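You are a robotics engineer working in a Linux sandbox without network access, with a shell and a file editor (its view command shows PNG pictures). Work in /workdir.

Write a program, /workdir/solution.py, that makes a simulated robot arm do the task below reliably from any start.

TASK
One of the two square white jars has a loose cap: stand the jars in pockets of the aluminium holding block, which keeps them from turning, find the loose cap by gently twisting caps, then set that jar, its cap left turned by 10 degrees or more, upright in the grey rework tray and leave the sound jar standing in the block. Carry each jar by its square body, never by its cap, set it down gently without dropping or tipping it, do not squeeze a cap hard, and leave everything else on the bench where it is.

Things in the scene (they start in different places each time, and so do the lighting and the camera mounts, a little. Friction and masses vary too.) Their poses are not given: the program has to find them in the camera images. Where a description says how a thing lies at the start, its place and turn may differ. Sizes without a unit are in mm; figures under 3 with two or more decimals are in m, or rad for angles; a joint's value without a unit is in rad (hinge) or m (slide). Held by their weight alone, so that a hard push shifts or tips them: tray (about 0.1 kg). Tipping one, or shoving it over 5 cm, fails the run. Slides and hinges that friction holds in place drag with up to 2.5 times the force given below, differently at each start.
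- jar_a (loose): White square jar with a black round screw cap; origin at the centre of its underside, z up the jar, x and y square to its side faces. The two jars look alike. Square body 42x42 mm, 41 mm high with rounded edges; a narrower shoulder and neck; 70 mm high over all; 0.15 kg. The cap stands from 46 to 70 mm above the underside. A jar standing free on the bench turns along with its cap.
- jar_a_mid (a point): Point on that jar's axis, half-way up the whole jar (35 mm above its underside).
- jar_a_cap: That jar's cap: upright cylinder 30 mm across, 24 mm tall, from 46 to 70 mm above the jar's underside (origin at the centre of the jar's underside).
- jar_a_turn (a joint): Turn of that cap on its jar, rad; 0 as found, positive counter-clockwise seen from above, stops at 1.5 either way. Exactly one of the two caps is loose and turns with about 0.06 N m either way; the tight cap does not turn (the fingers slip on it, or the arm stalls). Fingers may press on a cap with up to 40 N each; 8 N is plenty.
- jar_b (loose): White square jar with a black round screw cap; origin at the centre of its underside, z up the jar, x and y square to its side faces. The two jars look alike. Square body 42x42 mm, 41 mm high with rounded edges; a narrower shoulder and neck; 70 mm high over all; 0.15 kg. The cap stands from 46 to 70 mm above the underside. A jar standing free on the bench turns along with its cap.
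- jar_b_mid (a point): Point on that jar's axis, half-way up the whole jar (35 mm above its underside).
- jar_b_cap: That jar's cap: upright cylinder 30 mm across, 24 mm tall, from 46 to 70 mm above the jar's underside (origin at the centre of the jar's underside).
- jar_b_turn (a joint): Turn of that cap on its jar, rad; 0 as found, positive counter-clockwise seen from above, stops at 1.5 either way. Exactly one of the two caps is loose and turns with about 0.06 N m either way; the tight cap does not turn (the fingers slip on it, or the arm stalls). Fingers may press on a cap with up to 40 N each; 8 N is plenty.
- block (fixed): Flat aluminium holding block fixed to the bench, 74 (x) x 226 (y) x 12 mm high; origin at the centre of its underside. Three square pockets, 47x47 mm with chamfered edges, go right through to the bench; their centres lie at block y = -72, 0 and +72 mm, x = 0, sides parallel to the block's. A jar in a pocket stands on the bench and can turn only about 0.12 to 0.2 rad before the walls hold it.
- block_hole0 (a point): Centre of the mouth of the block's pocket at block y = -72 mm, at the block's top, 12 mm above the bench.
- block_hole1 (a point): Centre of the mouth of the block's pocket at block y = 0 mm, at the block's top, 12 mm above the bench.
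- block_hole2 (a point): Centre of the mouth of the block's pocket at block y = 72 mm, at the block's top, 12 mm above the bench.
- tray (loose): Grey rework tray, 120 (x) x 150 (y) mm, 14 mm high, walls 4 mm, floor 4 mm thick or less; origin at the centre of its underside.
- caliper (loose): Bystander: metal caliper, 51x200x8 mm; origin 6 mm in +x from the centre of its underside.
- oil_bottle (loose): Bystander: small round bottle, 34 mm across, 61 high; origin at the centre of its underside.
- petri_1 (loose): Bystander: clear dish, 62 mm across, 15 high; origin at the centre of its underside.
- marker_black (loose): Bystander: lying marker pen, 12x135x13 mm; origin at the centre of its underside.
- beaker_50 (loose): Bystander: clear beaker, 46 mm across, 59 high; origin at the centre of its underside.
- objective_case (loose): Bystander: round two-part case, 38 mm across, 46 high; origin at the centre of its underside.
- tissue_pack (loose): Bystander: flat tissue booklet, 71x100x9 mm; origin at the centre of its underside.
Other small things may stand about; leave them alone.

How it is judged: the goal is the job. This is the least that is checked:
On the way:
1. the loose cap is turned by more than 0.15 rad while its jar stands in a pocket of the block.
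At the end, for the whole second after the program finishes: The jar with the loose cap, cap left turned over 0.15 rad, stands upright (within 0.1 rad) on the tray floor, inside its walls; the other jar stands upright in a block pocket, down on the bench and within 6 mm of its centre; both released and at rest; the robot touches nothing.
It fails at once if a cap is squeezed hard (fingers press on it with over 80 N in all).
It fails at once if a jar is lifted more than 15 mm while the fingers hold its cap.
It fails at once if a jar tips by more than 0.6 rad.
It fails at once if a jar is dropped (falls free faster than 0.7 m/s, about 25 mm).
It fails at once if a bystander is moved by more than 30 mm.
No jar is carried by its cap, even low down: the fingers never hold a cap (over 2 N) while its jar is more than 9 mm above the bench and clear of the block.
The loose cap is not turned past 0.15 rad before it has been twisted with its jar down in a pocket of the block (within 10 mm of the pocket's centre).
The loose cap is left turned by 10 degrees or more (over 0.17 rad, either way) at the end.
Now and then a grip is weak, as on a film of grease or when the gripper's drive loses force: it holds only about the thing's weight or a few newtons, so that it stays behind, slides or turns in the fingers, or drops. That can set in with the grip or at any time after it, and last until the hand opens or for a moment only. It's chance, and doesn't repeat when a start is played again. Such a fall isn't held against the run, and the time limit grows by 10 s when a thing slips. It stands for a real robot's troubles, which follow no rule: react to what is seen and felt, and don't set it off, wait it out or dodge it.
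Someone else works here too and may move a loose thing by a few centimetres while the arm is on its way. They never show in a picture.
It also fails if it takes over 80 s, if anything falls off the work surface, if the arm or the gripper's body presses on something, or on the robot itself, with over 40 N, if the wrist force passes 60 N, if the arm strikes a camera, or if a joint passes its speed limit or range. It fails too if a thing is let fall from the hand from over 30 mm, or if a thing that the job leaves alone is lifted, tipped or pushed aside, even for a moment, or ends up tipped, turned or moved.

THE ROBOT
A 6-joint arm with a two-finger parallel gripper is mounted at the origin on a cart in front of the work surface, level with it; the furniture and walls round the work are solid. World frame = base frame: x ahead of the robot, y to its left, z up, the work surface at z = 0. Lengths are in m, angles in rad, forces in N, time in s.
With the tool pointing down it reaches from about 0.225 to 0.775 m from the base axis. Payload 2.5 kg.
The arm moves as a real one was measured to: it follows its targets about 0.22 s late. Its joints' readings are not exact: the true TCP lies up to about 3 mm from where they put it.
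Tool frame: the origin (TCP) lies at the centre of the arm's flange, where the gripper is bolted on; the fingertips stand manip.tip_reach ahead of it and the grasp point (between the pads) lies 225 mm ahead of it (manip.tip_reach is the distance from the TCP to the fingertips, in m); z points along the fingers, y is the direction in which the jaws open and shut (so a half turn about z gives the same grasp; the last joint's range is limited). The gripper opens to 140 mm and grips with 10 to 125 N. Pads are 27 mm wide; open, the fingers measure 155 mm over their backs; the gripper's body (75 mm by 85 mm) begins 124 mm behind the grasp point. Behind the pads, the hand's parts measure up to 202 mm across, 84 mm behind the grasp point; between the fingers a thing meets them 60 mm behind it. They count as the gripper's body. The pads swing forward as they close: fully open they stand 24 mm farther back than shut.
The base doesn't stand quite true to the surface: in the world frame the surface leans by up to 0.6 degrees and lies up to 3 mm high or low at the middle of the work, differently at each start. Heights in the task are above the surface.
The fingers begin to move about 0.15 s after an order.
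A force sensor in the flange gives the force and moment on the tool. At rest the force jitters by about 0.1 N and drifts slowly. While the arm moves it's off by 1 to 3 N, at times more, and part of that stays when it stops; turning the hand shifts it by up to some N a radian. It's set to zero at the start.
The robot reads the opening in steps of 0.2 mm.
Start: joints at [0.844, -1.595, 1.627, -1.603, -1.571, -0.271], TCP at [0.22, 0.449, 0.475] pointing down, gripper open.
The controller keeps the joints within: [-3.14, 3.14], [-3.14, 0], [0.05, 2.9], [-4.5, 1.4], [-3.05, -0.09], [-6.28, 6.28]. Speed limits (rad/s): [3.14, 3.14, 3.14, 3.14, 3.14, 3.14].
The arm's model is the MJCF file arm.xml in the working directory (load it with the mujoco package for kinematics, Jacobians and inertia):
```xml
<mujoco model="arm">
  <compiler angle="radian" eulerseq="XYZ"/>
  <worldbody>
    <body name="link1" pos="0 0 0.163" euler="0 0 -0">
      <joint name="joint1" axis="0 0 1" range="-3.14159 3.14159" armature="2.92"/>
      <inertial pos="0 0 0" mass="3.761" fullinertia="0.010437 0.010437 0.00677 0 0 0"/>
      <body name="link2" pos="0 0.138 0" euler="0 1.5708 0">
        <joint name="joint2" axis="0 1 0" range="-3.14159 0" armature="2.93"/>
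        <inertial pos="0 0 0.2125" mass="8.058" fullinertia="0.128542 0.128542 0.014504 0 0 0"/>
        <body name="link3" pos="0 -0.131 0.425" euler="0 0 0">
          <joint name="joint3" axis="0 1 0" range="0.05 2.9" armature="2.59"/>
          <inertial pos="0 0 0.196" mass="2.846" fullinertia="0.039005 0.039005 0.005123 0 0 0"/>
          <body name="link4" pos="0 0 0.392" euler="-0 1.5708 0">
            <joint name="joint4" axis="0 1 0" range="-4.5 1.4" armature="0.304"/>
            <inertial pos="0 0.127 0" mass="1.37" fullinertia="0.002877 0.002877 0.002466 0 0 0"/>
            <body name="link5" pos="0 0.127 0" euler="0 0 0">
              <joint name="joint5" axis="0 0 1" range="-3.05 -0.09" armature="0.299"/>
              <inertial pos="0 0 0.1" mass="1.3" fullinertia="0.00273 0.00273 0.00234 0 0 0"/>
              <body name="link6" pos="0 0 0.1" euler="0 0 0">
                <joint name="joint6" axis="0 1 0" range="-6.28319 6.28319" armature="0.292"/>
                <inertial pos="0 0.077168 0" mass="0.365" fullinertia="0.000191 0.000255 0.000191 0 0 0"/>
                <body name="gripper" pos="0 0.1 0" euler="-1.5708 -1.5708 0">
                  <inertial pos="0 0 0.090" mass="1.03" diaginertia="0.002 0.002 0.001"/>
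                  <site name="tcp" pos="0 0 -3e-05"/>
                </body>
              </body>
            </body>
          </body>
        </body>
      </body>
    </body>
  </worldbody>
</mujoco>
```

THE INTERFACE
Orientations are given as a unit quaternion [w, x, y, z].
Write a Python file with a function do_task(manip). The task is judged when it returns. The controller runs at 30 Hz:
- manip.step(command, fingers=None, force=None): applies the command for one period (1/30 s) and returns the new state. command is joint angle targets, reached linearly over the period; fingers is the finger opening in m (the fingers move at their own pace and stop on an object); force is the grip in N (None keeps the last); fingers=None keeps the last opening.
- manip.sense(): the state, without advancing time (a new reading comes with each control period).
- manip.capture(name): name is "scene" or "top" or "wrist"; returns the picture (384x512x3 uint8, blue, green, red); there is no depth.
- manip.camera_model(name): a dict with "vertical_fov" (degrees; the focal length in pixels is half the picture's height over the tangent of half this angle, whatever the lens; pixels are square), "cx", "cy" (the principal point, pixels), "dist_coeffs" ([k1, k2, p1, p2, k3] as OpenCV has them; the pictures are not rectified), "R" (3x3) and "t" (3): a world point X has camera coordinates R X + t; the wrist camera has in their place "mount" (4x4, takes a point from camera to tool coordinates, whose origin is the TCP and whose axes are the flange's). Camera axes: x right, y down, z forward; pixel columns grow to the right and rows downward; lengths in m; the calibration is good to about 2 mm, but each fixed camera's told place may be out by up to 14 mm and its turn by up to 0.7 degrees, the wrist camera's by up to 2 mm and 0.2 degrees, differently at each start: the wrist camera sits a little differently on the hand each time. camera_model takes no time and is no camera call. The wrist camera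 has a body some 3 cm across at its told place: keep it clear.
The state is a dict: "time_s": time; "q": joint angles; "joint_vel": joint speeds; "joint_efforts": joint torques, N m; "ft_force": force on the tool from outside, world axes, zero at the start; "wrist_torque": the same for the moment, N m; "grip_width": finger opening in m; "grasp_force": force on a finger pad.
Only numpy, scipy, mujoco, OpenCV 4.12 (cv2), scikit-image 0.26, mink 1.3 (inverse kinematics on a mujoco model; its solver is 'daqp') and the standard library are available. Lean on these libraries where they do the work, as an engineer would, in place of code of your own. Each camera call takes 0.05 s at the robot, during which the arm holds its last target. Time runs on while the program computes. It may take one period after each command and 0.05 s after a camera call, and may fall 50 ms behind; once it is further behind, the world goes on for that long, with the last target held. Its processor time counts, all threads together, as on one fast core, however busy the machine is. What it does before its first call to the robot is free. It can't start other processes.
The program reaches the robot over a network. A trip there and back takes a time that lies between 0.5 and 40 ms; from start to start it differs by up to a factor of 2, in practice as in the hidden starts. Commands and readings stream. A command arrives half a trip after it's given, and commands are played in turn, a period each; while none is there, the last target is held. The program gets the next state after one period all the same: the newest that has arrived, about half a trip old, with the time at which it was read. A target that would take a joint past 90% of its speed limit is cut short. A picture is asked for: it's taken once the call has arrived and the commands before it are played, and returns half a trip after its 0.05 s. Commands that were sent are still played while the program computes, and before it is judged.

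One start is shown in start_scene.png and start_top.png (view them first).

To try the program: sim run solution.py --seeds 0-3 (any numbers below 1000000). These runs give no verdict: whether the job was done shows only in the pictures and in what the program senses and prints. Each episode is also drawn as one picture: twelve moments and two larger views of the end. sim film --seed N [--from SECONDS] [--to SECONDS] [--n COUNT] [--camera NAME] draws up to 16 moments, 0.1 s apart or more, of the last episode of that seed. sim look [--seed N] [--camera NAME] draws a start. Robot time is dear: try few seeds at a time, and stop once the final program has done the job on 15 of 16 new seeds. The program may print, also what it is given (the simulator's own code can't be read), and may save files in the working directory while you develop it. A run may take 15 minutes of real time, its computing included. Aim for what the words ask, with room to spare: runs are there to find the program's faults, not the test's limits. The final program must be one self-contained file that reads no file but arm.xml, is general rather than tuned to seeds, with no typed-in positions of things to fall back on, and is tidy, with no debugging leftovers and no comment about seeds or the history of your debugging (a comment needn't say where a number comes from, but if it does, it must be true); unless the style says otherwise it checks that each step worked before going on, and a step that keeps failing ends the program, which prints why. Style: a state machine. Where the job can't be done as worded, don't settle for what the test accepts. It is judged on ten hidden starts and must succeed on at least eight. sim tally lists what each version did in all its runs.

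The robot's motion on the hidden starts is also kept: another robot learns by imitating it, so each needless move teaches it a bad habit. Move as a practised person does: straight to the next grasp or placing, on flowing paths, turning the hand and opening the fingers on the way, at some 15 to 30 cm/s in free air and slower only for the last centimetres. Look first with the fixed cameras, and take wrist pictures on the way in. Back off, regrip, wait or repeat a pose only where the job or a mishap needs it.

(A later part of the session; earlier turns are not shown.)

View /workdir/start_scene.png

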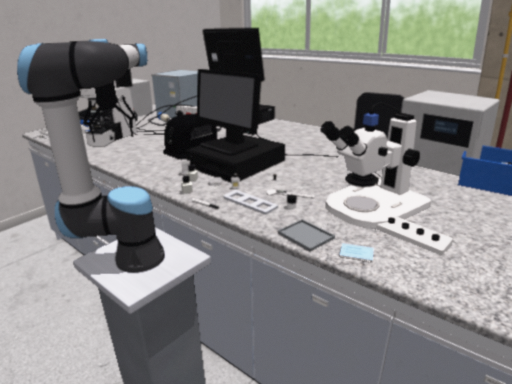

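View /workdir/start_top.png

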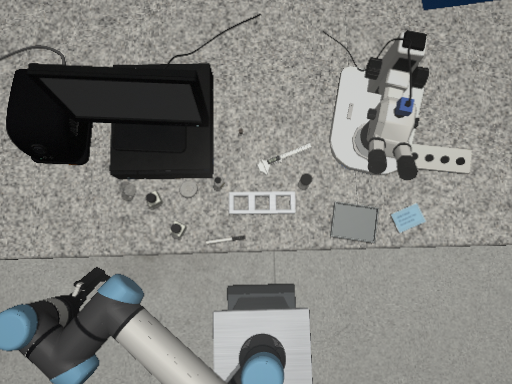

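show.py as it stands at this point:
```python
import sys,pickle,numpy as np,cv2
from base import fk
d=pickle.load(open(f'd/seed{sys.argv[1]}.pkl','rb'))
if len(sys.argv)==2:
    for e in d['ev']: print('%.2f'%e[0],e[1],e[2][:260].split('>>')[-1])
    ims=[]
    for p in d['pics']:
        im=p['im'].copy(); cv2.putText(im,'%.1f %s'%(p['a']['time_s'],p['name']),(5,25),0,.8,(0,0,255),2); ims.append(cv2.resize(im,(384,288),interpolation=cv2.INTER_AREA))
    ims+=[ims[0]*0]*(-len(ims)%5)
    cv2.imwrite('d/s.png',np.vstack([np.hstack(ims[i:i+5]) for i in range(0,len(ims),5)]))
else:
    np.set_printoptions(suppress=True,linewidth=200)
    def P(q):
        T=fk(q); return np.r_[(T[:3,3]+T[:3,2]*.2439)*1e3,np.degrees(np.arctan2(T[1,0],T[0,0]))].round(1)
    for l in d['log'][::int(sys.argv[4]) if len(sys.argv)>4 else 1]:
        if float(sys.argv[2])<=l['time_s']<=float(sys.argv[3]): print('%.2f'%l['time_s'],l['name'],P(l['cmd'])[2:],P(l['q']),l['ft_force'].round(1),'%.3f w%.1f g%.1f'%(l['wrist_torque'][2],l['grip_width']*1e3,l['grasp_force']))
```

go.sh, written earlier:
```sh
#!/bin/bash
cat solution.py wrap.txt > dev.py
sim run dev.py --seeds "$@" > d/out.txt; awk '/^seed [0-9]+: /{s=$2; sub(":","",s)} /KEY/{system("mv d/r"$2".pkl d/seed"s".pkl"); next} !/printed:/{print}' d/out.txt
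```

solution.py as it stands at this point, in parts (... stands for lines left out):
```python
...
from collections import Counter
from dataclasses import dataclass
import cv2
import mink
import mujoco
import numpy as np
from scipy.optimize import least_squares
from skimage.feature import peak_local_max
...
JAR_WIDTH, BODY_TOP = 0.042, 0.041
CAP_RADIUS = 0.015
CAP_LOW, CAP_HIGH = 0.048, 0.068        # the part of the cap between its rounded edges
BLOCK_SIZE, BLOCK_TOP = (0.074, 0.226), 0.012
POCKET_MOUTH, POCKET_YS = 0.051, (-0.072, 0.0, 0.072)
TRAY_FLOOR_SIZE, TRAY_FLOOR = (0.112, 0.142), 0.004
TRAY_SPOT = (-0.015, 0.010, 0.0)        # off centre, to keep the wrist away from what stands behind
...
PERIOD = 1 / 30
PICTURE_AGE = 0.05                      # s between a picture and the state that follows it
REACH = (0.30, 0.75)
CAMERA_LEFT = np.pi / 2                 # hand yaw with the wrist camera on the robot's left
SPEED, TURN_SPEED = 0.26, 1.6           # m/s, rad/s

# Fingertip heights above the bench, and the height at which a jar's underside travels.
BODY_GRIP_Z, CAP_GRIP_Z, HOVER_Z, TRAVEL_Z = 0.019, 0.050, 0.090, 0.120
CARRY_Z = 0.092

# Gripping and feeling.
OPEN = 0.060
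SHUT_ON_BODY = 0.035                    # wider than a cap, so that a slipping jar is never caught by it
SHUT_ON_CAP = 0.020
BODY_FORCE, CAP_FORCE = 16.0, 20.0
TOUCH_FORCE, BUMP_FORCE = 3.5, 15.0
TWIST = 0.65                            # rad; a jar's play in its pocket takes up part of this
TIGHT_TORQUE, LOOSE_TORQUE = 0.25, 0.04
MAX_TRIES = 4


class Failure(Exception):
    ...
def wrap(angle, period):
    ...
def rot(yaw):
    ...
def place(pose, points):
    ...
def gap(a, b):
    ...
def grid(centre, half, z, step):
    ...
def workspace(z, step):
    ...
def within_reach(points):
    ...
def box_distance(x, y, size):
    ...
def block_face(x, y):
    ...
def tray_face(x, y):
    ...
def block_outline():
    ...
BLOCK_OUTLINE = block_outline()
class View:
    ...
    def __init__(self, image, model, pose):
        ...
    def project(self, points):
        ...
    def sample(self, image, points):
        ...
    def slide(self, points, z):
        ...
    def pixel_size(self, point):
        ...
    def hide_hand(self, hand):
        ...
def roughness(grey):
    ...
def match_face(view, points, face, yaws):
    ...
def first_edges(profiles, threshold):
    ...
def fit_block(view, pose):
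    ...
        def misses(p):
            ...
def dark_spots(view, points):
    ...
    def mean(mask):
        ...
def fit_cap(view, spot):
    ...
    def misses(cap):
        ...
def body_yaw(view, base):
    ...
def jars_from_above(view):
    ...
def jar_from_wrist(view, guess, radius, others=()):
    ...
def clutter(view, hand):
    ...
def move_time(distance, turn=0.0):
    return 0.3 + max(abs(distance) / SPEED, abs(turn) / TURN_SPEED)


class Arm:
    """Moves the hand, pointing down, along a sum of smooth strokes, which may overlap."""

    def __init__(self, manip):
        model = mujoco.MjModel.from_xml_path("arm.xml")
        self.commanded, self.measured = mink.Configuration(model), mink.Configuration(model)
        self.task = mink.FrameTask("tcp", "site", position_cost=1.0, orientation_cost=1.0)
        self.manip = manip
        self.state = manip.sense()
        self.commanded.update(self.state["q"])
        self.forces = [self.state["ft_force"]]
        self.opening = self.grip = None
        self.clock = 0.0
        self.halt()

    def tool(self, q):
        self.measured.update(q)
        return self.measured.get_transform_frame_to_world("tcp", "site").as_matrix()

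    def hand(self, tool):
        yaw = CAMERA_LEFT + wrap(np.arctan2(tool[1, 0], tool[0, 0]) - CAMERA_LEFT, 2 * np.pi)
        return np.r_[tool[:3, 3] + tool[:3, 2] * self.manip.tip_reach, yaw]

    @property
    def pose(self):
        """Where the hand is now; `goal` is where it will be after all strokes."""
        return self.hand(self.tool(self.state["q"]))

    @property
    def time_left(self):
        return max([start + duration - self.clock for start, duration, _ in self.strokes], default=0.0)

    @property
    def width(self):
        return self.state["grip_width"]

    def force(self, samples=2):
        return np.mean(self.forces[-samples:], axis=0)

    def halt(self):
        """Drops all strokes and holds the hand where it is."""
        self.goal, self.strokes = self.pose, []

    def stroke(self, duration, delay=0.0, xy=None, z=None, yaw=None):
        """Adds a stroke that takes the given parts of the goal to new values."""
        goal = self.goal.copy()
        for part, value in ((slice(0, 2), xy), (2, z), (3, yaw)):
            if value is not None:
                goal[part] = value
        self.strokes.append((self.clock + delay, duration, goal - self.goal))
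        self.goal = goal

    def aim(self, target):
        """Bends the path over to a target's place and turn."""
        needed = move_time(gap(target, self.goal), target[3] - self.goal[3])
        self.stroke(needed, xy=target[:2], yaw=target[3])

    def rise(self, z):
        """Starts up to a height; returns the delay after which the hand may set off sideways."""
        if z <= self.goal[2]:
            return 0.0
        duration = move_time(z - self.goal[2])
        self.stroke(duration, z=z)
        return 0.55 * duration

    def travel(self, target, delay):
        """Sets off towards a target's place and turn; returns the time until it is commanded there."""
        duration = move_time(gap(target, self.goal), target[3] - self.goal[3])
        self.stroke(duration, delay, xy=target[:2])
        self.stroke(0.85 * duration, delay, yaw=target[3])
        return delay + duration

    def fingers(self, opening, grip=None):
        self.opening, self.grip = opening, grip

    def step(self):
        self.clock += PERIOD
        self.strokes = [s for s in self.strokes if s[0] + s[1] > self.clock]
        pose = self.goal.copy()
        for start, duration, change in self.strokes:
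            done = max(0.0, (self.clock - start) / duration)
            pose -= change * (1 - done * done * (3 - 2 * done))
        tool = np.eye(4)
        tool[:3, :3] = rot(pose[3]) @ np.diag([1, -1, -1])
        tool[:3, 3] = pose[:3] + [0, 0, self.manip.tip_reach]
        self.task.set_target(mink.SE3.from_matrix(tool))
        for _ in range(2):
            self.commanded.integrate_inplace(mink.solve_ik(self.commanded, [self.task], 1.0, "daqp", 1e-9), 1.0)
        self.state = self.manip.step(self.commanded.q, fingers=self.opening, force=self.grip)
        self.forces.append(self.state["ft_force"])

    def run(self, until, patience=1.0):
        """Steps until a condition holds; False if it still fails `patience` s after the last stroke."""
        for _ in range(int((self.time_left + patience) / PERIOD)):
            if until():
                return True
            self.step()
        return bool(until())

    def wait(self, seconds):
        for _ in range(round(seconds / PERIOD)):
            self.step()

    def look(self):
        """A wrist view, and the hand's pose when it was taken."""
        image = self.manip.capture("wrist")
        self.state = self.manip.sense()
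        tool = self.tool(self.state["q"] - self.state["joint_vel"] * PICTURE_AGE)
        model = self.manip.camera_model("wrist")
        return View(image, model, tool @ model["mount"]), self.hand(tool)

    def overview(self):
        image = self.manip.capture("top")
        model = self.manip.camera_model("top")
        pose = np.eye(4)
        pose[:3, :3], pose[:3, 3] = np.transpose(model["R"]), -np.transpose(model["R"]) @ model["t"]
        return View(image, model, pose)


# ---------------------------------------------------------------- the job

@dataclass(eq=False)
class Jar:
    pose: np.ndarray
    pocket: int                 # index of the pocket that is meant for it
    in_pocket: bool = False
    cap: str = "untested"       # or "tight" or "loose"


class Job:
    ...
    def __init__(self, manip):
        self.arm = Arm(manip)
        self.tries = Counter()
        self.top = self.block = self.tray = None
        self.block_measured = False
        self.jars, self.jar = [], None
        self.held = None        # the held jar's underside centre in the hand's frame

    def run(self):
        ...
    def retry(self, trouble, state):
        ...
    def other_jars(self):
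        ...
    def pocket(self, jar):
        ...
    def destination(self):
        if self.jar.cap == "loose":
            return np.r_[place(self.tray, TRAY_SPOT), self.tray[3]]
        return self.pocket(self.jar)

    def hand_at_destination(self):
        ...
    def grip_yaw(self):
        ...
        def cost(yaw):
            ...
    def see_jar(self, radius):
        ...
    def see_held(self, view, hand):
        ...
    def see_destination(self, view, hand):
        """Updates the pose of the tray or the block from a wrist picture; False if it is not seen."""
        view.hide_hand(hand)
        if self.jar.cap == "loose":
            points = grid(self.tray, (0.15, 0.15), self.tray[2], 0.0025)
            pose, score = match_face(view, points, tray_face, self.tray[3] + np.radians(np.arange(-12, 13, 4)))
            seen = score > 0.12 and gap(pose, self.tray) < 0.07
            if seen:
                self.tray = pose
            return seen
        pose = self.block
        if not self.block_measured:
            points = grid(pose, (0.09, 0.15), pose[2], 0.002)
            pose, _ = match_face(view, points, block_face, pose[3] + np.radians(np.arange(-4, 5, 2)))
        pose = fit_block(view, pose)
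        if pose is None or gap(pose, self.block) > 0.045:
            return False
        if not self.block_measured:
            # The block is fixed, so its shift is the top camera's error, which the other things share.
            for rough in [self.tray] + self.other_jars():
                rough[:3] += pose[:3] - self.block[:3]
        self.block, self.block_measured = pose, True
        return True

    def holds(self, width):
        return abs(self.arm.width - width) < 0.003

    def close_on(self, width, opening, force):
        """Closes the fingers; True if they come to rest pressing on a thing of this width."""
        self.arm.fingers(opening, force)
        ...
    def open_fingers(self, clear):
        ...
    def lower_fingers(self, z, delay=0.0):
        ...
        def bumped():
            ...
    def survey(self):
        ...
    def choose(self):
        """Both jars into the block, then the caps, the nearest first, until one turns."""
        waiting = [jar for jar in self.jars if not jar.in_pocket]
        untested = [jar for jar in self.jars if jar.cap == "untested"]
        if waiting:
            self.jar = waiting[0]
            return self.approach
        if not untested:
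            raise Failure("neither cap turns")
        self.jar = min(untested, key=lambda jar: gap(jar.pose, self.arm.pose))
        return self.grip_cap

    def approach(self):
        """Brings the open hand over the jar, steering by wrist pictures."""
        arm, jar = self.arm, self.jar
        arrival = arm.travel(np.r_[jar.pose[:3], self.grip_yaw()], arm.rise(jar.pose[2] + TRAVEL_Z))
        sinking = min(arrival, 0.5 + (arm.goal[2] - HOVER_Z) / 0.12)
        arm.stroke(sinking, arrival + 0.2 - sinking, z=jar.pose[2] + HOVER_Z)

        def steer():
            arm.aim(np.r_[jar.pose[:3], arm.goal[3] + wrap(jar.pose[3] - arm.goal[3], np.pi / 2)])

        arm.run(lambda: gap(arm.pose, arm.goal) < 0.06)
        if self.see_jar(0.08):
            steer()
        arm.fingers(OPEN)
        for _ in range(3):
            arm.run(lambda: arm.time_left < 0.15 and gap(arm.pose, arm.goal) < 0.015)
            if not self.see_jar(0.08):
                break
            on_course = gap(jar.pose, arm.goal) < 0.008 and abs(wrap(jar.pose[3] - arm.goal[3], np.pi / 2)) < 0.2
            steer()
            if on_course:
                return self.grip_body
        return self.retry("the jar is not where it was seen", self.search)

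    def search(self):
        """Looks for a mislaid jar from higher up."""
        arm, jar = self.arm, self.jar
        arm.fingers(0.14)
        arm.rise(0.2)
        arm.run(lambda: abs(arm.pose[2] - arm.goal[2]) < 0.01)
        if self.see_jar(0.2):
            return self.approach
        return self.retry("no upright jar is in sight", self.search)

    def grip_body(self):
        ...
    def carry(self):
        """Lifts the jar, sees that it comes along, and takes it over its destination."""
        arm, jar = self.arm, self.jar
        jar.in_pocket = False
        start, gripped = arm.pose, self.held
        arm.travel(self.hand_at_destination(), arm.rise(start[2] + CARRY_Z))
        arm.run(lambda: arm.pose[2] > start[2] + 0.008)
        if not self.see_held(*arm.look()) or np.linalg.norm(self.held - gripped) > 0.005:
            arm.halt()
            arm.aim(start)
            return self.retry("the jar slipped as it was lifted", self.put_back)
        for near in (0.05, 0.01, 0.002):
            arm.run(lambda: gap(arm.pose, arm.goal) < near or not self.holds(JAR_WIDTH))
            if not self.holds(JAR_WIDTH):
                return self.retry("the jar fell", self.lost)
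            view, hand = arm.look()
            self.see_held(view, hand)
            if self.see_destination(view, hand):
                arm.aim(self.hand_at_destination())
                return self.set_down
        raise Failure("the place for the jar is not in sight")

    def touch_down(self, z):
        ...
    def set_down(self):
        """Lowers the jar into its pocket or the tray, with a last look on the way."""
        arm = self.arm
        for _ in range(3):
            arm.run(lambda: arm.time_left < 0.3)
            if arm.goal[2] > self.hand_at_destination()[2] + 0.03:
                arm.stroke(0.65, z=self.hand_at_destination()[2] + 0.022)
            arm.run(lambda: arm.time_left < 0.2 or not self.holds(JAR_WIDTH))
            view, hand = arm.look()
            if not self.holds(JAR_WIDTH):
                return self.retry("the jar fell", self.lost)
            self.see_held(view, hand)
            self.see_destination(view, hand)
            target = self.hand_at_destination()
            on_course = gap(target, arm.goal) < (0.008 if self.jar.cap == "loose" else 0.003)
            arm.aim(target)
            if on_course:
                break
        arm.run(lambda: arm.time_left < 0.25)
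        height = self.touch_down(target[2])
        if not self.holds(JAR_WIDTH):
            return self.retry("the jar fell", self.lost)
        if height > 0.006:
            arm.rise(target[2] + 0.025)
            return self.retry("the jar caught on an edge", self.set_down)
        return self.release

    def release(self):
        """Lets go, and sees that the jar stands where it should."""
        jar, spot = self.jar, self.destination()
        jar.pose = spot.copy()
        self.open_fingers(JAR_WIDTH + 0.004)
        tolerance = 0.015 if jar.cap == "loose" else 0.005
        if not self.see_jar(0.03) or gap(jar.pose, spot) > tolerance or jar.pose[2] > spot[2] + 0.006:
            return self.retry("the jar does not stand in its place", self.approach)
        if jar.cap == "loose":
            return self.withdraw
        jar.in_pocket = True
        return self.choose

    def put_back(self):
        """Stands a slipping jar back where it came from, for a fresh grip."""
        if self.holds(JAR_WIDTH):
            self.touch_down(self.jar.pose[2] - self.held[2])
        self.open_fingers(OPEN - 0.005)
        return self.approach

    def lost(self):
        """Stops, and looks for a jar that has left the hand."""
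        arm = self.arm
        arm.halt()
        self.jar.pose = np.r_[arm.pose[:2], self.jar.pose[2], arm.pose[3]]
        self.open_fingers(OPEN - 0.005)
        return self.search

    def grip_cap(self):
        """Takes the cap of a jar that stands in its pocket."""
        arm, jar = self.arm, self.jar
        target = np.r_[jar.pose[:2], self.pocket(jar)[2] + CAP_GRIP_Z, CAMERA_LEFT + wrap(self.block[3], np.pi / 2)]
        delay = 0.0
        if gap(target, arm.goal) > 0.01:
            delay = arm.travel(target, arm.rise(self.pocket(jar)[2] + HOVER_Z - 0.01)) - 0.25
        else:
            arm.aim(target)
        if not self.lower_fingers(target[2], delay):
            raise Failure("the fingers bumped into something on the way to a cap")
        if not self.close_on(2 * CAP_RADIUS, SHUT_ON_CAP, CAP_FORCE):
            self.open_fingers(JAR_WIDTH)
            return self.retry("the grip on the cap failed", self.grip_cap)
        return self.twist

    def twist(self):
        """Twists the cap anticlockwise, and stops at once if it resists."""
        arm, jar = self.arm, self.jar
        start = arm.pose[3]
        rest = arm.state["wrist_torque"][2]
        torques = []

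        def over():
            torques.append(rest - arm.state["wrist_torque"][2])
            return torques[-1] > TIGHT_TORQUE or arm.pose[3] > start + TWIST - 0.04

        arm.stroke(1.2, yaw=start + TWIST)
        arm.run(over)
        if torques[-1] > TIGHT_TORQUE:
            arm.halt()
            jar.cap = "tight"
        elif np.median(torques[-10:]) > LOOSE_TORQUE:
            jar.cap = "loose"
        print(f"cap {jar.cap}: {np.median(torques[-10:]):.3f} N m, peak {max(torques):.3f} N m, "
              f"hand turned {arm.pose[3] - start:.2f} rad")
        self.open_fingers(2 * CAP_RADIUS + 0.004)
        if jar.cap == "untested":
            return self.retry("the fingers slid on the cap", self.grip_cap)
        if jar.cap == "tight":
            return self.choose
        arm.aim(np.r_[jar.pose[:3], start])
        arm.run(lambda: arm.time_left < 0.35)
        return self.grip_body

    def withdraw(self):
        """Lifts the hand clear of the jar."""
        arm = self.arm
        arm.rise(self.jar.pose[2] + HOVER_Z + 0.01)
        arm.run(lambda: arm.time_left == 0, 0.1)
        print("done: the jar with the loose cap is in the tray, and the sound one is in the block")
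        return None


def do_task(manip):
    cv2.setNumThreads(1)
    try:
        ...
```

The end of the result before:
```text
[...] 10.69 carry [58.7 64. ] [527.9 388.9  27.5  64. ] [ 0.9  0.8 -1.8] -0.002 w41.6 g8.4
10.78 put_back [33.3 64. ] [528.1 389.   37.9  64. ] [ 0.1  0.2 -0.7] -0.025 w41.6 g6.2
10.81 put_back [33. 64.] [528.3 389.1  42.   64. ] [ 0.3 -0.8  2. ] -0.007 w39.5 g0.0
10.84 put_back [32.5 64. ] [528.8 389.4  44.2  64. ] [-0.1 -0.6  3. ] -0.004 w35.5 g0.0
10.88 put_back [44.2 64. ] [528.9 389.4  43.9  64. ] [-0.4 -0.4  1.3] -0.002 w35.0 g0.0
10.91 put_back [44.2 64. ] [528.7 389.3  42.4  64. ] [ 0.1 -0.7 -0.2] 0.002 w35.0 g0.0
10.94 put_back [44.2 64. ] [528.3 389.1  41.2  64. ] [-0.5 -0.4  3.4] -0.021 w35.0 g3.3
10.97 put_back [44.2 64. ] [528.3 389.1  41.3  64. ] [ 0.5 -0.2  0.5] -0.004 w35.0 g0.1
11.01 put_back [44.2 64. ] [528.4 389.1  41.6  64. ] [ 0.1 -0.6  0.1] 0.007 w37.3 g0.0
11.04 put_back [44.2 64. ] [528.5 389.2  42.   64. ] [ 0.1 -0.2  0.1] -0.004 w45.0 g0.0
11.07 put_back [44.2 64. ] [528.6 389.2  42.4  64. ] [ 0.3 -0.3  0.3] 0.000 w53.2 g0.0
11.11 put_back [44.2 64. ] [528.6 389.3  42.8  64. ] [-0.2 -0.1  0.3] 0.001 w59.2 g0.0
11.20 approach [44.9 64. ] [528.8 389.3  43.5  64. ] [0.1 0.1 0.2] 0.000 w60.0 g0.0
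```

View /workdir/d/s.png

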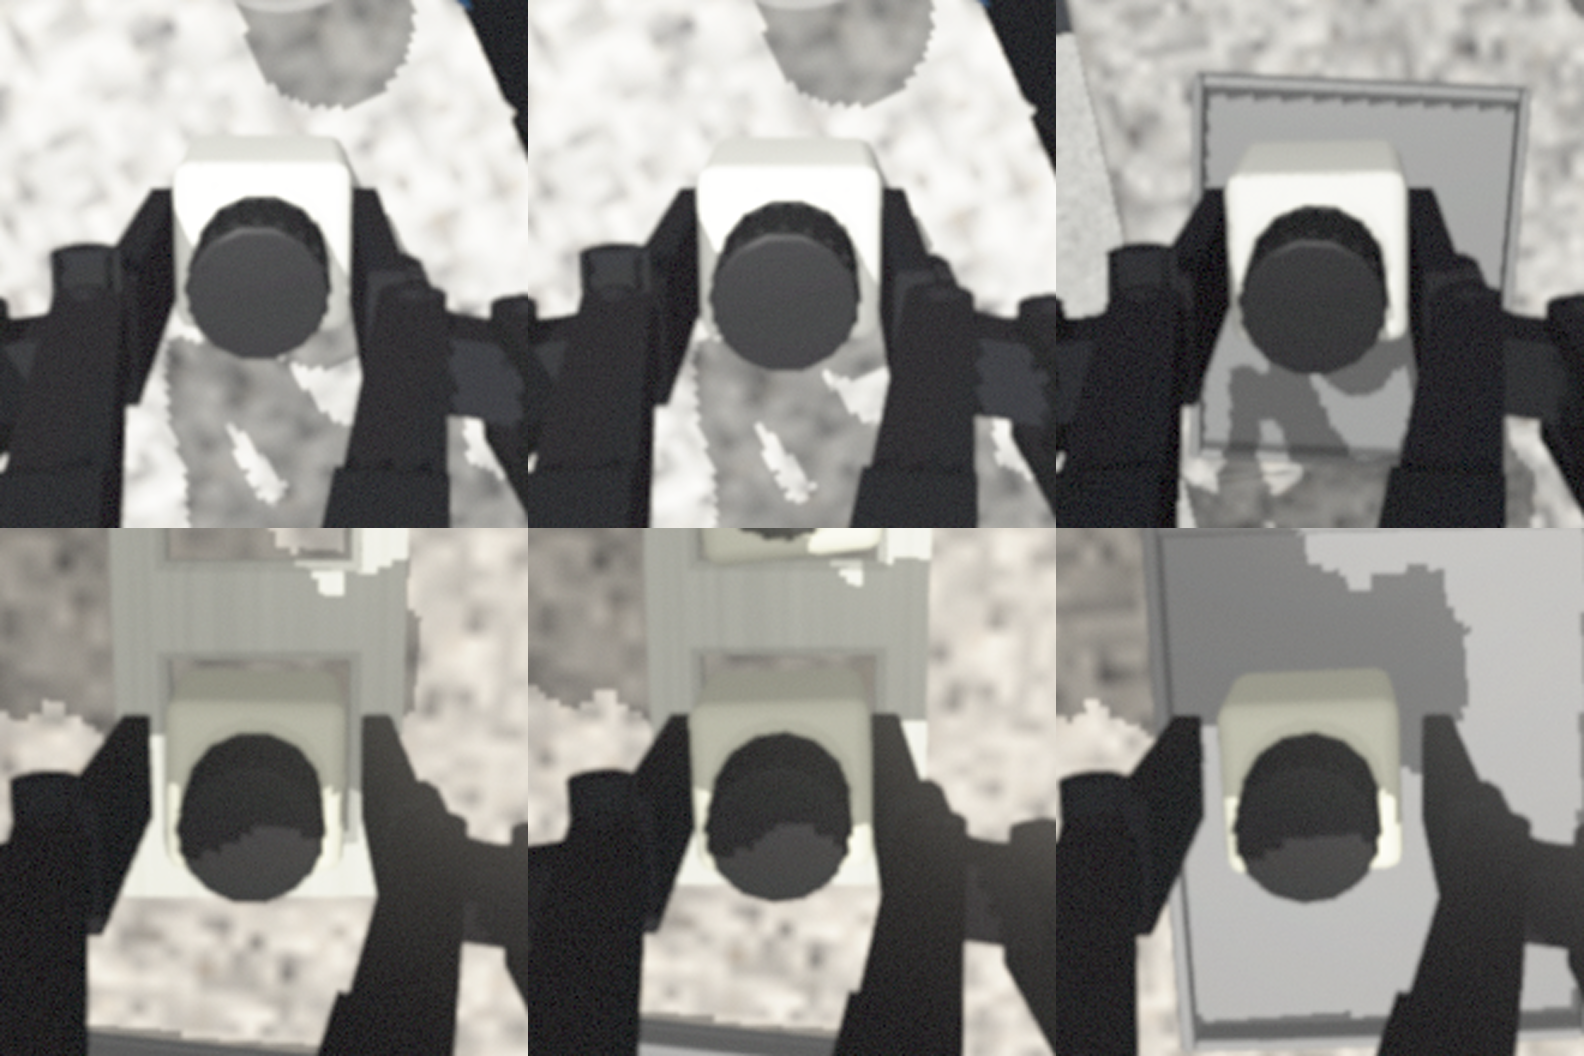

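```bash
cd /workdir; python - <<'E'
s=open('solution.py').read()
def rep(a,b):
    global s
    assert s.count(a)==1,(s.count(a),a); s=s.replace(a,b)
def between(a,b,new):
    global s
    i=s.index(a); j=s.index(b,i); s=s[:i]+new+s[j:]
rep("0.019, 0.050, 0.090","0.019, 0.052, 0.090")
between("BODY_FORCE, CAP_FORCE","MAX_TRIES",'''BODY_FORCE, CAP_FORCE = 16.0, 16.0
TOUCH_FORCE, BUMP_FORCE = 5.0, 15.0
CAP_PRESS = 9.0                         # N down on a cap while twisting it
TIGHT_TORQUE = 0.25                     # N m, well over what a loose cap needs
TWIST, LOOSE_TURN = 0.75, 0.50          # rad; a jar's play in its pocket takes up to 0.2 of these
''')
rep('''    cap: str = "untested"       # or "tight" or "loose"
''','''    cap: str = "untested"       # or "tight" or "loose"
    twisted: float = 0.0        # how far the hand has turned with a firm hold on the cap
''')
between("    def twist(self):","    def withdraw",'''    def twist(self):
        """Twists the cap anticlockwise, and stops at once if it resists.

        Fingers that slide round a cap also meet little torque. They cannot keep up a light downward
        press, though, so only the turning done under that press counts.
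        """
        arm, jar = self.arm, self.jar
        start = before = arm.pose
        free_force, free_torque = self.unloaded
        arm.stroke(0.15, z=start[2] - 0.0004)
        arm.stroke(1.6, yaw=start[3] + TWIST)
        for _ in range(round(2.5 / PERIOD)):
            arm.step()
            now, press = arm.pose, arm.force()[2] - free_force
            arm.stroke(PERIOD, z=max(start[2] - 0.003, arm.goal[2] - 5e-6 * (CAP_PRESS - press)))
            if press > CAP_PRESS / 2:
                jar.twisted += now[3] - before[3]
            before = now
            if free_torque - arm.state["wrist_torque"][2] > TIGHT_TORQUE:
                arm.halt()
                jar.cap = "tight"
                break
            if now[3] > start[3] + TWIST - 0.08:
                jar.cap = "loose" if jar.twisted > LOOSE_TURN else "untested"
                break
        self.open_fingers(2 * CAP_RADIUS + 0.004)
        if jar.cap == "untested":
            return self.retry("the fingers slid on the cap", self.grip_cap)
        print(f"{arm.state['time_s']:.1f} s: the cap in pocket {jar.pocket} is {jar.cap}")
        if jar.cap == "tight":
            return self.choose
        arm.aim(np.r_[jar.pose[:3], start[3]])
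        arm.run(lambda: arm.time_left < 0.4)
        return self.grip_body

''')
rep('''            raise Failure("the fingers bumped into something on the way to a cap")
''','''            raise Failure("the fingers bumped into something on the way to a cap")
        self.unloaded = arm.force(6)[2], arm.state["wrist_torque"][2]
''')
rep('''        self.held = None        # the held jar's underside centre in the hand's frame
''','''        self.held = None        # the held jar's underside centre in the hand's frame
        self.unloaded = None    # upward force and torque read just before a cap is gripped
''')
between("    def release(self):","    def grip_cap",'''    def release(self):
        """Lets go, and sees that the jar stands where it should."""
        self.jar.pose = self.destination()
        self.open_fingers(JAR_WIDTH + 0.004)
        if self.see_jar(0.03) and self.delivered():
            return self.choose
        return self.retry("the jar does not stand in its place", self.recover)

    def put_back(self):
        """Stands a slipping jar back where it came from."""
        if self.holds(JAR_WIDTH):
            self.touch_down(self.jar.pose[2] - self.held[2])
        return self.recover

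    def recover(self):
        """Finds a jar that is out of the hand, and takes the job up from where it stands."""
        arm, jar = self.arm, self.jar
        arm.halt()
        jar.pose = np.r_[arm.pose[:2], jar.pose[2], arm.pose[3]]
        self.open_fingers(OPEN - 0.005)
        if not self.see_jar(0.1):
            return self.search
        if self.delivered():
            return self.choose
        return self.grip_body if self.steer() else self.approach

''')
s=s.replace("self.lost)","self.recover)")
rep('''    def holds(self, width):''','''    def delivered(self):
        """Notes and tells whether the current jar was last seen standing at its destination."""
        jar, spot = self.jar, self.destination()
        if jar.cap == "loose":
            inside = tray_face(*((jar.pose[:3] - self.tray[:3]) @ rot(self.tray[3]))[:2]) < -JAR_WIDTH / 2
            jar.delivered = inside and jar.pose[2] < spot[2] + 0.008
        else:
            jar.delivered = self.block_measured and gap(jar.pose, spot) < 0.005 and jar.pose[2] < spot[2] + 0.006
        return jar.delivered

    def steer(self):
        """Aims the hand at the jar; True if it was so nearly on course that it may go on down."""
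        arm, jar = self.arm, self.jar
        turn = wrap(jar.pose[3] - arm.goal[3], np.pi / 2)
        on_course = gap(jar.pose, arm.goal) < 0.007 and abs(turn) < 0.2
        if on_course or arm.goal[2] > jar.pose[2] + HOVER_Z - 0.012:
            arm.aim(np.r_[jar.pose[:3], arm.goal[3] + turn])
        return on_course

    def holds(self, width):''')
rep("    in_pocket: bool = False\n","    delivered: bool = False     # it stands in its pocket or, once its cap is found loose, in the tray\n")
rep("        jar.in_pocket = False\n","        jar.delivered = False\n")
rep('''        waiting = [jar for jar in self.jars if not jar.in_pocket]
''','''        waiting = [jar for jar in self.jars if not jar.delivered]
''')
rep('''        if not untested:
''','''        if self.jar.cap == "loose":
            return self.withdraw
        if not untested:
''')
between("        def steer():","        return self.retry(\"the jar is not where",'''        arm.run(lambda: gap(arm.pose, arm.goal) < 0.06 and arm.pose[2] > jar.pose[2] + HOVER_Z - 0.015)
        if self.see_jar(0.08):
            self.steer()
        arm.fingers(OPEN)
        for _ in range(3):
            arm.run(lambda: arm.time_left < 0.15 and gap(arm.pose, arm.goal) < 0.015)
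            if not self.see_jar(0.08):
                break
            if self.steer():
                return self.grip_body
''')
rep("z=jar.pose[2] + HOVER_Z)\n\n","z=jar.pose[2] + HOVER_Z)\n")
rep('''        if self.see_jar(0.2):
            return self.approach''','''        if self.see_jar(0.2):
            return self.choose if self.delivered() else self.approach''')
open('solution.py','w').write(s)
E
cat >> wrap.txt <<'E'
_w('twist',lambda s:f'>>{s.jar.cap} twisted {s.jar.twisted:.2f}')
_mf=match_face
def match_face(*a):
    o=_mf(*a); _S.append(round(float(o[1]),2)); return o
_S=[]
_w('withdraw',lambda s:print('scores',_S,'twisted',[round(float(j.twisted),2) for j in s.jars],'touch',[round(float(e[2].split()[0])*1e3,1) for e in s.arm.manip.ev if 'touch' in e[1]]))
E
sed -i "s/    setattr(Job,name,g)/    g.__name__=name; setattr(Job,name,g)/" wrap.txt
./go.sh 3-6
```

```text
seed 3: ran (26.57 s, 0.37 s of it while the program computed)
  peaks (forces smoothed over 0.04 s; joint_speed as a share of its limit): {'wrist_N': 16.49, 'joint_speed': 0.47}; upsets: ['jar_a was moved 25 mm at 1.1 s']
    16.1 s: the cap in pocket 1 is tight
    19.2 s: the cap in pocket 0 is loose
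    done: the jar with the loose cap is in the tray, and the sound one is in the block
    scores [0.45, 0.78, 0.46, 0.21, 0.24, 0.25] twisted [0.68, 0.05] touch [1.0, -0.8, -1.4]
seed 4: ran (27.16 s, 0.35 s of it while the program computed)
  peaks (forces smoothed over 0.04 s; joint_speed as a share of its limit): {'wrist_N': 16.98, 'joint_speed': 0.41}
    15.6 s: the cap in pocket 1 is tight
    18.8 s: the cap in pocket 0 is loose
    done: the jar with the loose cap is in the tray, and the sound one is in the block
    scores [0.5, 0.79, 0.47, 0.15, 0.31] twisted [0.68, 0.05] touch [1.4, 1.4, -inf]
seed 5: ran (7.57 s, 0.35 s of it while the program computed)
  peaks (forces smoothed over 0.04 s; joint_speed as a share of its limit): {'wrist_N': 16.04, 'joint_speed': 0.24}
    3.3 s: the jar slipped as it was lifted
    5.2 s: the jar is not where it was seen
    6.1 s: no upright jar is in sight
    6.2 s: no upright jar is in sight
    6.2 s: no upright jar is in sight
    stopped: no upright jar is in sight, 4 times
seed 6: ran (24.73 s, 0.34 s of it while the program computed)
  peaks (forces smoothed over 0.04 s; joint_speed as a share of its limit): {'wrist_N': 17.5, 'joint_speed': 0.72}
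    16.4 s: the cap in pocket 1 is loose
    done: the jar with the loose cap is in the tray, and the sound one is in the block
    scores [0.43, 0.78, 0.48, 0.16, 0.31] twisted [0.0, 0.66] touch [1.2, 1.8, -inf]
seed 3 drawn, picture: /workdir/pics/film_10_3.png
seed 4 drawn, picture: /workdir/pics/film_10_4.png
seed 5 drawn, picture: /workdir/pics/film_10_5.png
seed 6 drawn, picture: /workdir/pics/film_10_6.png
4 run
```

```bash
cd /workdir; python show.py 4 | tail -9; python show.py 4 23.5 26 2;python show.py 6 | tail -9;  python show.py 5 2.7 4.6; python show.py 5
```

View /workdir/d/s.png

```text
21.55 set_down 
22.11    see_held True [ -0.   -1.6 -20.4]
22.11    see_destination True [ 475.6 -323.3    5.    -7. ] hand [ 457.  -306.8   81.8   75. ]
24.94    touch_down -inf [-0.  -0.3  1.6]
24.94 release 
25.19    see_jar True [ 462.3 -309.7    8.    82. ] hand [ 460.3 -311.4   17.4   83. ] goal [ 460.3 -311.4   17.5   83. ]
25.19 choose 
25.19 withdraw 
25.86    withdraw None None
23.54 set_down [23.3 83. ] [ 460.3 -311.4   25.1   83. ] [-0.1 -0.5  1.6] 0.010 w41.5 g11.6
23.61 set_down [22.8 83. ] [ 460.3 -311.4   24.6   83. ] [-0.1 -0.6  1.6] 0.002 w41.5 g11.6
23.68 set_down [22.3 83. ] [ 460.3 -311.4   24.    83. ] [-0.3 -0.7  1.6] 0.001 w41.5 g11.6
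23.74 set_down [21.7 83. ] [ 460.3 -311.4   23.5   83. ] [-0.3 -0.7  1.7] -0.004 w41.5 g11.6
23.81 set_down [21.2 83. ] [ 460.3 -311.4   23.    83. ] [-0.1 -0.9  1.8] 0.008 w41.5 g11.6
23.88 set_down [20.7 83. ] [ 460.3 -311.4   22.4   83. ] [-0.  -0.5  2.1] 0.007 w41.6 g11.6
23.94 set_down [20.3 83. ] [ 460.3 -311.4   21.9   83. ] [-0.2 -0.4  1.9] 0.009 w41.6 g11.6
24.01 set_down [19.8 83. ] [ 460.3 -311.4   21.4   83. ] [-0.3 -0.2  1.8] -0.005 w41.6 g11.6
24.07 set_down [19.4 83. ] [ 460.3 -311.4   20.9   83. ] [-0.1 -0.5  2. ] -0.001 w41.6 g11.6
24.14 set_down [19. 83.] [ 460.3 -311.4   20.5   83. ] [ 0.  -0.5  1.8] -0.006 w41.6 g11.6
24.21 set_down [18.7 83. ] [ 460.3 -311.4   20.    83. ] [-0.2 -0.7  1.9] -0.005 w41.6 g11.6
24.27 set_down [18.3 83. ] [ 460.3 -311.4   19.6   83. ] [-0.1 -0.6  2. ] 0.014 w41.6 g11.6
24.34 set_down [18.1 83. ] [ 460.3 -311.4   19.2   83. ] [-0.1 -0.7  1.8] -0.008 w41.6 g11.6
24.41 set_down [17.8 83. ] [ 460.3 -311.4   18.8   83. ] [-0.1 -0.4  1.9] 0.008 w41.6 g11.6
24.48 set_down [17.6 83. ] [ 460.3 -311.4   18.5   83. ] [ 0.2 -0.4  1.7] 0.002 w41.6 g11.6
24.54 set_down [17.5 83. ] [ 460.3 -311.4   18.2   83. ] [-0.3 -0.2  1.8] -0.001 w41.6 g11.6
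24.61 set_down [17.4 83. ] [ 460.3 -311.4   18.    83. ] [-0.  -0.2  1.7] 0.010 w41.6 g11.6
24.68 set_down [17.4 83. ] [ 460.3 -311.4   17.8   83. ] [-0.  -0.2  1.6] 0.006 w41.6 g11.6
24.74 set_down [17.4 83. ] [ 460.3 -311.4   17.6   83. ] [-0.1 -0.3  1.5] 0.007 w41.6 g11.6
24.81 set_down [17.4 83. ] [ 460.3 -311.4   17.5   83. ] [ 0.  -0.3  2. ] 0.007 w41.6 g11.6
24.88 set_down [17.4 83. ] [ 460.3 -311.4   17.5   83. ] [-0.1 -0.4  1.6] 0.009 w41.6 g11.6
24.94 set_down [17.4 83. ] [ 460.3 -311.4   17.5   83. ] [-0.  -0.3  1.6] 0.013 w41.6 g11.6
25.01 release [17.5 83. ] [ 460.3 -311.4   17.4   83. ] [-0.  -0.3  1.7] 0.008 w41.6 g11.6
25.07 release [17.5 83. ] [ 460.3 -311.4   17.4   83. ] [ 0.3 -0.6  1.5] -0.012 w41.6 g11.6
25.14 release [17.5 83. ] [ 460.3 -311.4   17.4   83. ] [ 0.7 -0.4  0.5] -0.002 w51.6 g0.0
25.26 withdraw [20.1 83. ] [ 460.3 -311.4   17.5   83. ] [ 0.7 -0.4  0.4] 0.009 w60.0 g0.0
25.32 withdraw [27.4 83. ] [ 460.2 -311.3   17.8   83. ] [ 0.7 -0.8 -0.3] -0.000 w60.0 g0.0
25.39 withdraw [38. 83.] [ 460.2 -311.3   19.5   83. ] [ 0.7 -0.3 -1. ] 0.013 w60.0 g0.0
25.46 withdraw [50.8 83. ] [ 460.1 -311.2   23.6   83. ] [ 0.9 -0.5 -2. ] 0.018 w60.0 g0.0
25.52 withdraw [64.7 83. ] [ 460.2 -311.3   30.5   83. ] [ 0.6 -1.4 -1.3] 0.008 w60.0 g0.0
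25.59 withdraw [78.3 83. ] [ 460.3 -311.4   39.8   83. ] [ 1.6 -0.3 -1.5] -0.007 w60.0 g0.0
25.66 withdraw [90.7 83. ] [ 460.5 -311.6   51.    83. ] [ 0.5 -0.7 -1.5] -0.011 w60.0 g0.0
25.73 withdraw [100.5  83. ] [ 460.6 -311.7   63.    83. ] [ 0.1 -0.6 -0.8] -0.000 w60.0 g0.0
25.79 withdraw [106.5  83. ] [ 460.7 -311.8   75.    83. ] [ 0.5 -0.7 -0.4] 0.012 w60.0 g0.0
25.86 withdraw [108.  83.] [ 460.8 -311.9   85.8   83. ] [ 0.7 -1.2 -0.1] 0.008 w60.0 g0.0
19.16 set_down 
19.74    see_held True [  0.2  -2.  -19.8]
19.74    see_destination True [ 470.1 -242.     8.    -5. ] hand [ 452.7 -232.7   85.3   81.4]
22.51    touch_down -inf [-2.3  0.4  3.1]
22.51 release 
22.77    see_jar True [ 456.5 -230.6    8.9   82. ] hand [ 454.  -230.8   19.9   85. ] goal [ 454.1 -230.8   20.    85. ]
22.77 choose 
22.77 withdraw 
23.43    withdraw None None
2.71 grip_body [23.8 30. ] [398.8 244.3  29.   30. ] [1.7 0.  0.1] -0.027 w60.0 g0.0
2.74 grip_body [23.8 30. ] [398.8 244.3  27.8  30. ] [1.6 0.1 0.3] -0.011 w60.0 g0.0
2.77 grip_body [23.8 30. ] [398.8 244.3  26.8  30. ] [ 1.7 -0.5  0.1] -0.033 w60.0 g0.0
2.81 grip_body [23.8 30. ] [398.8 244.3  26.   30. ] [ 1.6 -0.2  0.4] -0.032 w57.7 g0.0
2.84 grip_body [23.8 30. ] [398.8 244.3  25.4  30. ] [ 1.5 -0.1  0.2] -0.042 w50.0 g0.0
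2.88 grip_body [23.8 30. ] [398.8 244.4  25.   30. ] [-1.4  2.5  3.3] -0.071 w41.9 g3.4
2.91 grip_body [23.8 30. ] [399.1 244.4  25.   30. ] [-1.9 -1.6 13.6] -0.037 w41.2 g17.8
2.94 carry [24.5 30. ] [399.2 244.4  25.   30. ] [-2.1 -1.4 15.6] -0.026 w41.2 g18.0
2.98 carry [26.5 30. ] [399.3 244.5  25.   30. ] [-2.2 -1.8 17.3] -0.017 w41.2 g18.2
3.01 carry [29.6 30. ] [399.3 244.5  25.   30. ] [-1.9 -1.3 14.8] -0.031 w41.2 g18.0
3.04 carry [33.7 30. ] [399.2 244.5  25.   30. ] [2.2 0.3 0.7] -0.043 w41.2 g16.6
3.08 carry [38.7 30. ] [398.9 244.4  25.3  30. ] [ 1.6  0.5 -2. ] -0.035 w41.2 g16.3
3.11 carry [44.4 30. ] [398.7 244.3  26.1  30. ] [ 1.4 -0.2 -2. ] -0.026 w41.2 g16.0
3.14 carry [50.6 30. ] [398.6 244.2  27.7  30. ] [ 1.4 -0.9 -2. ] -0.020 w41.2 g15.5
3.17 carry [57.3 30. ] [398.6 244.2  30.   30. ] [ 1.9 -1.3 -1.6] -0.017 w41.3 g13.6
3.21 carry [64.2 30. ] [398.6 244.2  33.1  30. ] [ 2.1 -0.8 -1.3] -0.024 w41.3 g11.2
3.29 put_back [39. 30.] [398.9 244.4  43.5  30. ] [ 1.5 -0.6  1.6] -0.024 w36.7 g0.0
3.33 recover [43.5 30. ] [399.2 244.4  47.5  30. ] [ 0.8 -0.4  3.5] -0.018 w35.2 g0.0
3.36 recover [43.5 30. ] [399.7 244.6  49.6  30. ] [2.  0.3 2.5] -0.015 w35.0 g0.0
3.39 recover [43.5 30. ] [399.7 244.6  49.5  30. ] [ 1.7 -0.3  0.5] -0.014 w35.0 g0.0
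3.42 recover [43.5 30. ] [399.4 244.5  48.7  30. ] [ 1.  -0.2 -0.5] -0.019 w35.0 g0.0
3.46 recover [43.5 30. ] [399.2 244.4  47.7  30. ] [ 0.9 -0.4 -0.4] -0.020 w37.3 g0.0
3.49 recover [43.5 30. ] [399.  244.4  46.8  30. ] [ 1.1 -0.4 -0.5] -0.018 w45.0 g0.0
3.52 recover [43.5 30. ] [399.  244.4  46.1  30. ] [ 1.7  0.1 -0.4] -0.019 w53.2 g0.0
3.56 recover [43.5 30. ] [398.9 244.4  45.5  30. ] [ 1.8 -0.4  0.1] -0.007 w59.2 g0.0
3.64 search [44.1 30. ] [398.9 244.4  44.5  30. ] [ 1.5 -0.1 -0. ] -0.015 w60.0 g0.0
3.67 search [45.9 30. ] [398.9 244.4  44.2  30. ] [ 1.5  0.1 -0. ] -0.020 w60.0 g0.0
3.71 search [48.8 30. ] [398.8 244.4  44.1  30. ] [ 1.8 -0.2  0. ] -0.026 w60.0 g0.0
3.74 search [52.7 30. ] [398.8 244.3  44.2  30. ] [ 1.7 -0.4 -0.3] -0.016 w60.0 g0.0
3.77 search [57.5 30. ] [398.7 244.3  44.6  30. ] [ 1.8 -0.4 -0.7] -0.016 w62.3 g0.0
3.81 search [63.1 30. ] [398.7 244.3  45.6  30. ] [ 1.5 -0.2 -0.9] -0.025 w69.9 g0.0
3.84 search [69.5 30. ] [398.7 244.3  47.2  30. ] [ 1.3 -0.7 -1.4] -0.020 w78.2 g0.0
3.88 search [76.4 30. ] [398.7 244.3  49.4  30. ] [ 1.8  0.  -1.7] -0.031 w86.4 g0.0
3.91 search [83.9 30. ] [398.7 244.3  52.4  30. ] [ 1.7  0.  -1.8] -0.025 w94.9 g0.0
3.94 search [91.8 30. ] [398.8 244.3  56.1  30. ] [ 1.  -0.2 -0.7] -0.010 w103.1 g0.0
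3.98 search [100.  30.] [398.8 244.3  60.5  30. ] [ 2.3 -0.2 -1. ] -0.014 w111.5 g0.0
4.01 search [108.5  30. ] [398.9 244.4  65.6  30. ] [ 2.6 -0.  -1.2] -0.041 w119.8 g0.0
4.04 search [117.1  30. ] [399.1 244.4  71.3  30. ] [ 2.8 -1.2  0.5] -0.029 w128.2 g0.0
4.08 search [125.8  30. ] [399.2 244.4  77.6  30. ] [ 2.7  0.3 -0.1] -0.037 w136.5 g0.0
4.11 search [134.4  30. ] [399.3 244.5  84.3  30. ] [ 0.9  0.3 -0.8] -0.011 w139.7 g0.0
4.14 search [142.9  30. ] [399.5 244.5  91.5  30. ] [ 0.6 -0.2 -1.6] -0.020 w140.0 g0.0
4.17 search [151.2  30. ] [399.6 244.6  99.   30. ] [ 1.5 -0.7 -0.3] -0.030 w140.0 g0.0
4.21 search [159.1  30. ] [399.7 244.6 106.8  30. ] [ 2.5 -0.3 -0.1] -0.024 w140.0 g0.0
4.24 search [166.6  30. ] [399.9 244.6 114.8  30. ] [ 3.4  0.2 -0.3] -0.019 w140.0 g0.0
4.28 search [173.6  30. ] [400.  244.7 122.8  30. ] [ 1.   0.6 -0.4] -0.026 w140.0 g0.0
4.31 search [180.  30.] [400.  244.7 130.8  30. ] [ 0.9 -0.1  0.6] -0.032 w140.0 g0.0
4.34 search [185.6  30. ] [400.1 244.7 138.8  30. ] [2.4 0.1 1.6] -0.029 w140.0 g0.0
4.38 search [190.5  30. ] [400.1 244.7 146.5  30. ] [ 3.  -1.   0.3] -0.014 w140.0 g0.0
4.41 search [194.4  30. ] [400.1 244.7 153.9  30. ] [2.4 0.4 0.7] -0.027 w140.0 g0.0
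4.44 search [197.4  30. ] [400.1 244.7 161.   30. ] [2.3 1.  0.6] -0.023 w140.0 g0.0
4.47 search [199.3  30. ] [400.  244.7 167.6  30. ] [1.4 1.3 0. ] -0.014 w140.0 g0.0
4.51 search [200.  30.] [400.  244.7 173.6  30. ] [0.8 0.4 0.4] -0.017 w140.0 g0.0
4.54 search [200.  30.] [399.9 244.6 179.   30. ] [ 0.8 -0.5  0.3] -0.039 w140.0 g0.0
4.58 search [200.  30.] [399.8 244.6 183.6  30. ] [2.1 0.1 0.9] -0.006 w140.0 g0.0
0.00 survey 
0.00    survey  [array([396.7, 241.4,   0. ,  28. ]), array([510.2, 382.9,   0. ,  78. ])] [519.  60.  12.  -5.] [ 405. -270.    4.  -15.]
0.00 choose 
0.00 approach 
1.62    see_jar True [398.9 243.7   4.4  32. ] hand [368.3 277.1 139.9  30.3] goal [396.7 241.4  90.   28. ]
1.91    see_jar True [398.8 244.3   4.8  30. ] hand [392.1 248.8 109.4  29.2] goal [398.9 243.7  90.   32. ]
1.91 grip_body 
2.91 carry 
3.26    see_held True [ -1.3  -1.9 -32.8]
3.26 put_back 
3.29    touch_down 0.005868657946956457 [ 1.5 -0.6  1.6]
3.29 recover 
3.61    see_jar False [398.9 244.4   4.8  30. ] hand [398.9 244.4  44.8  30. ] goal [398.9 244.4  43.5  30. ]
3.61 search 
4.70    see_jar True [398.1 240.7  -1.7  28. ] hand [399.4 244.5 194.1  30. ] goal [398.9 244.4 200.   30. ]
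4.70 approach 
4.75    see_jar True [397.5 240.4  -4.3  30. ] hand [399.2 244.5 196.2  30. ] goal [398.1 240.7  88.3  28. ]
5.20    see_jar False [397.5 240.4  -4.3  30. ] hand [399.2 241.8 179.5  29.9] goal [397.5 240.4  88.3  30. ]
5.20 search 
6.12    see_jar False [397.5 240.4  -4.3  30. ] hand [397.9 240.5 194.4  30. ] goal [397.5 240.4 200.   30. ]
6.12 search 
6.17    see_jar False [397.5 240.4  -4.3  30. ] hand [397.8 240.5 196.4  30. ] goal [397.5 240.4 200.   30. ]
6.17 search 
6.22    see_jar False [397.5 240.4  -4.3  30. ] hand [397.7 240.5 197.6  30. ] goal [397.5 240.4 200.   30. ]
6.22 search 
6.28    see_jar False [397.5 240.4  -4.3  30. ] hand [397.6 240.5 198.5  30. ] goal [397.5 240.4 200.   30. ]
```

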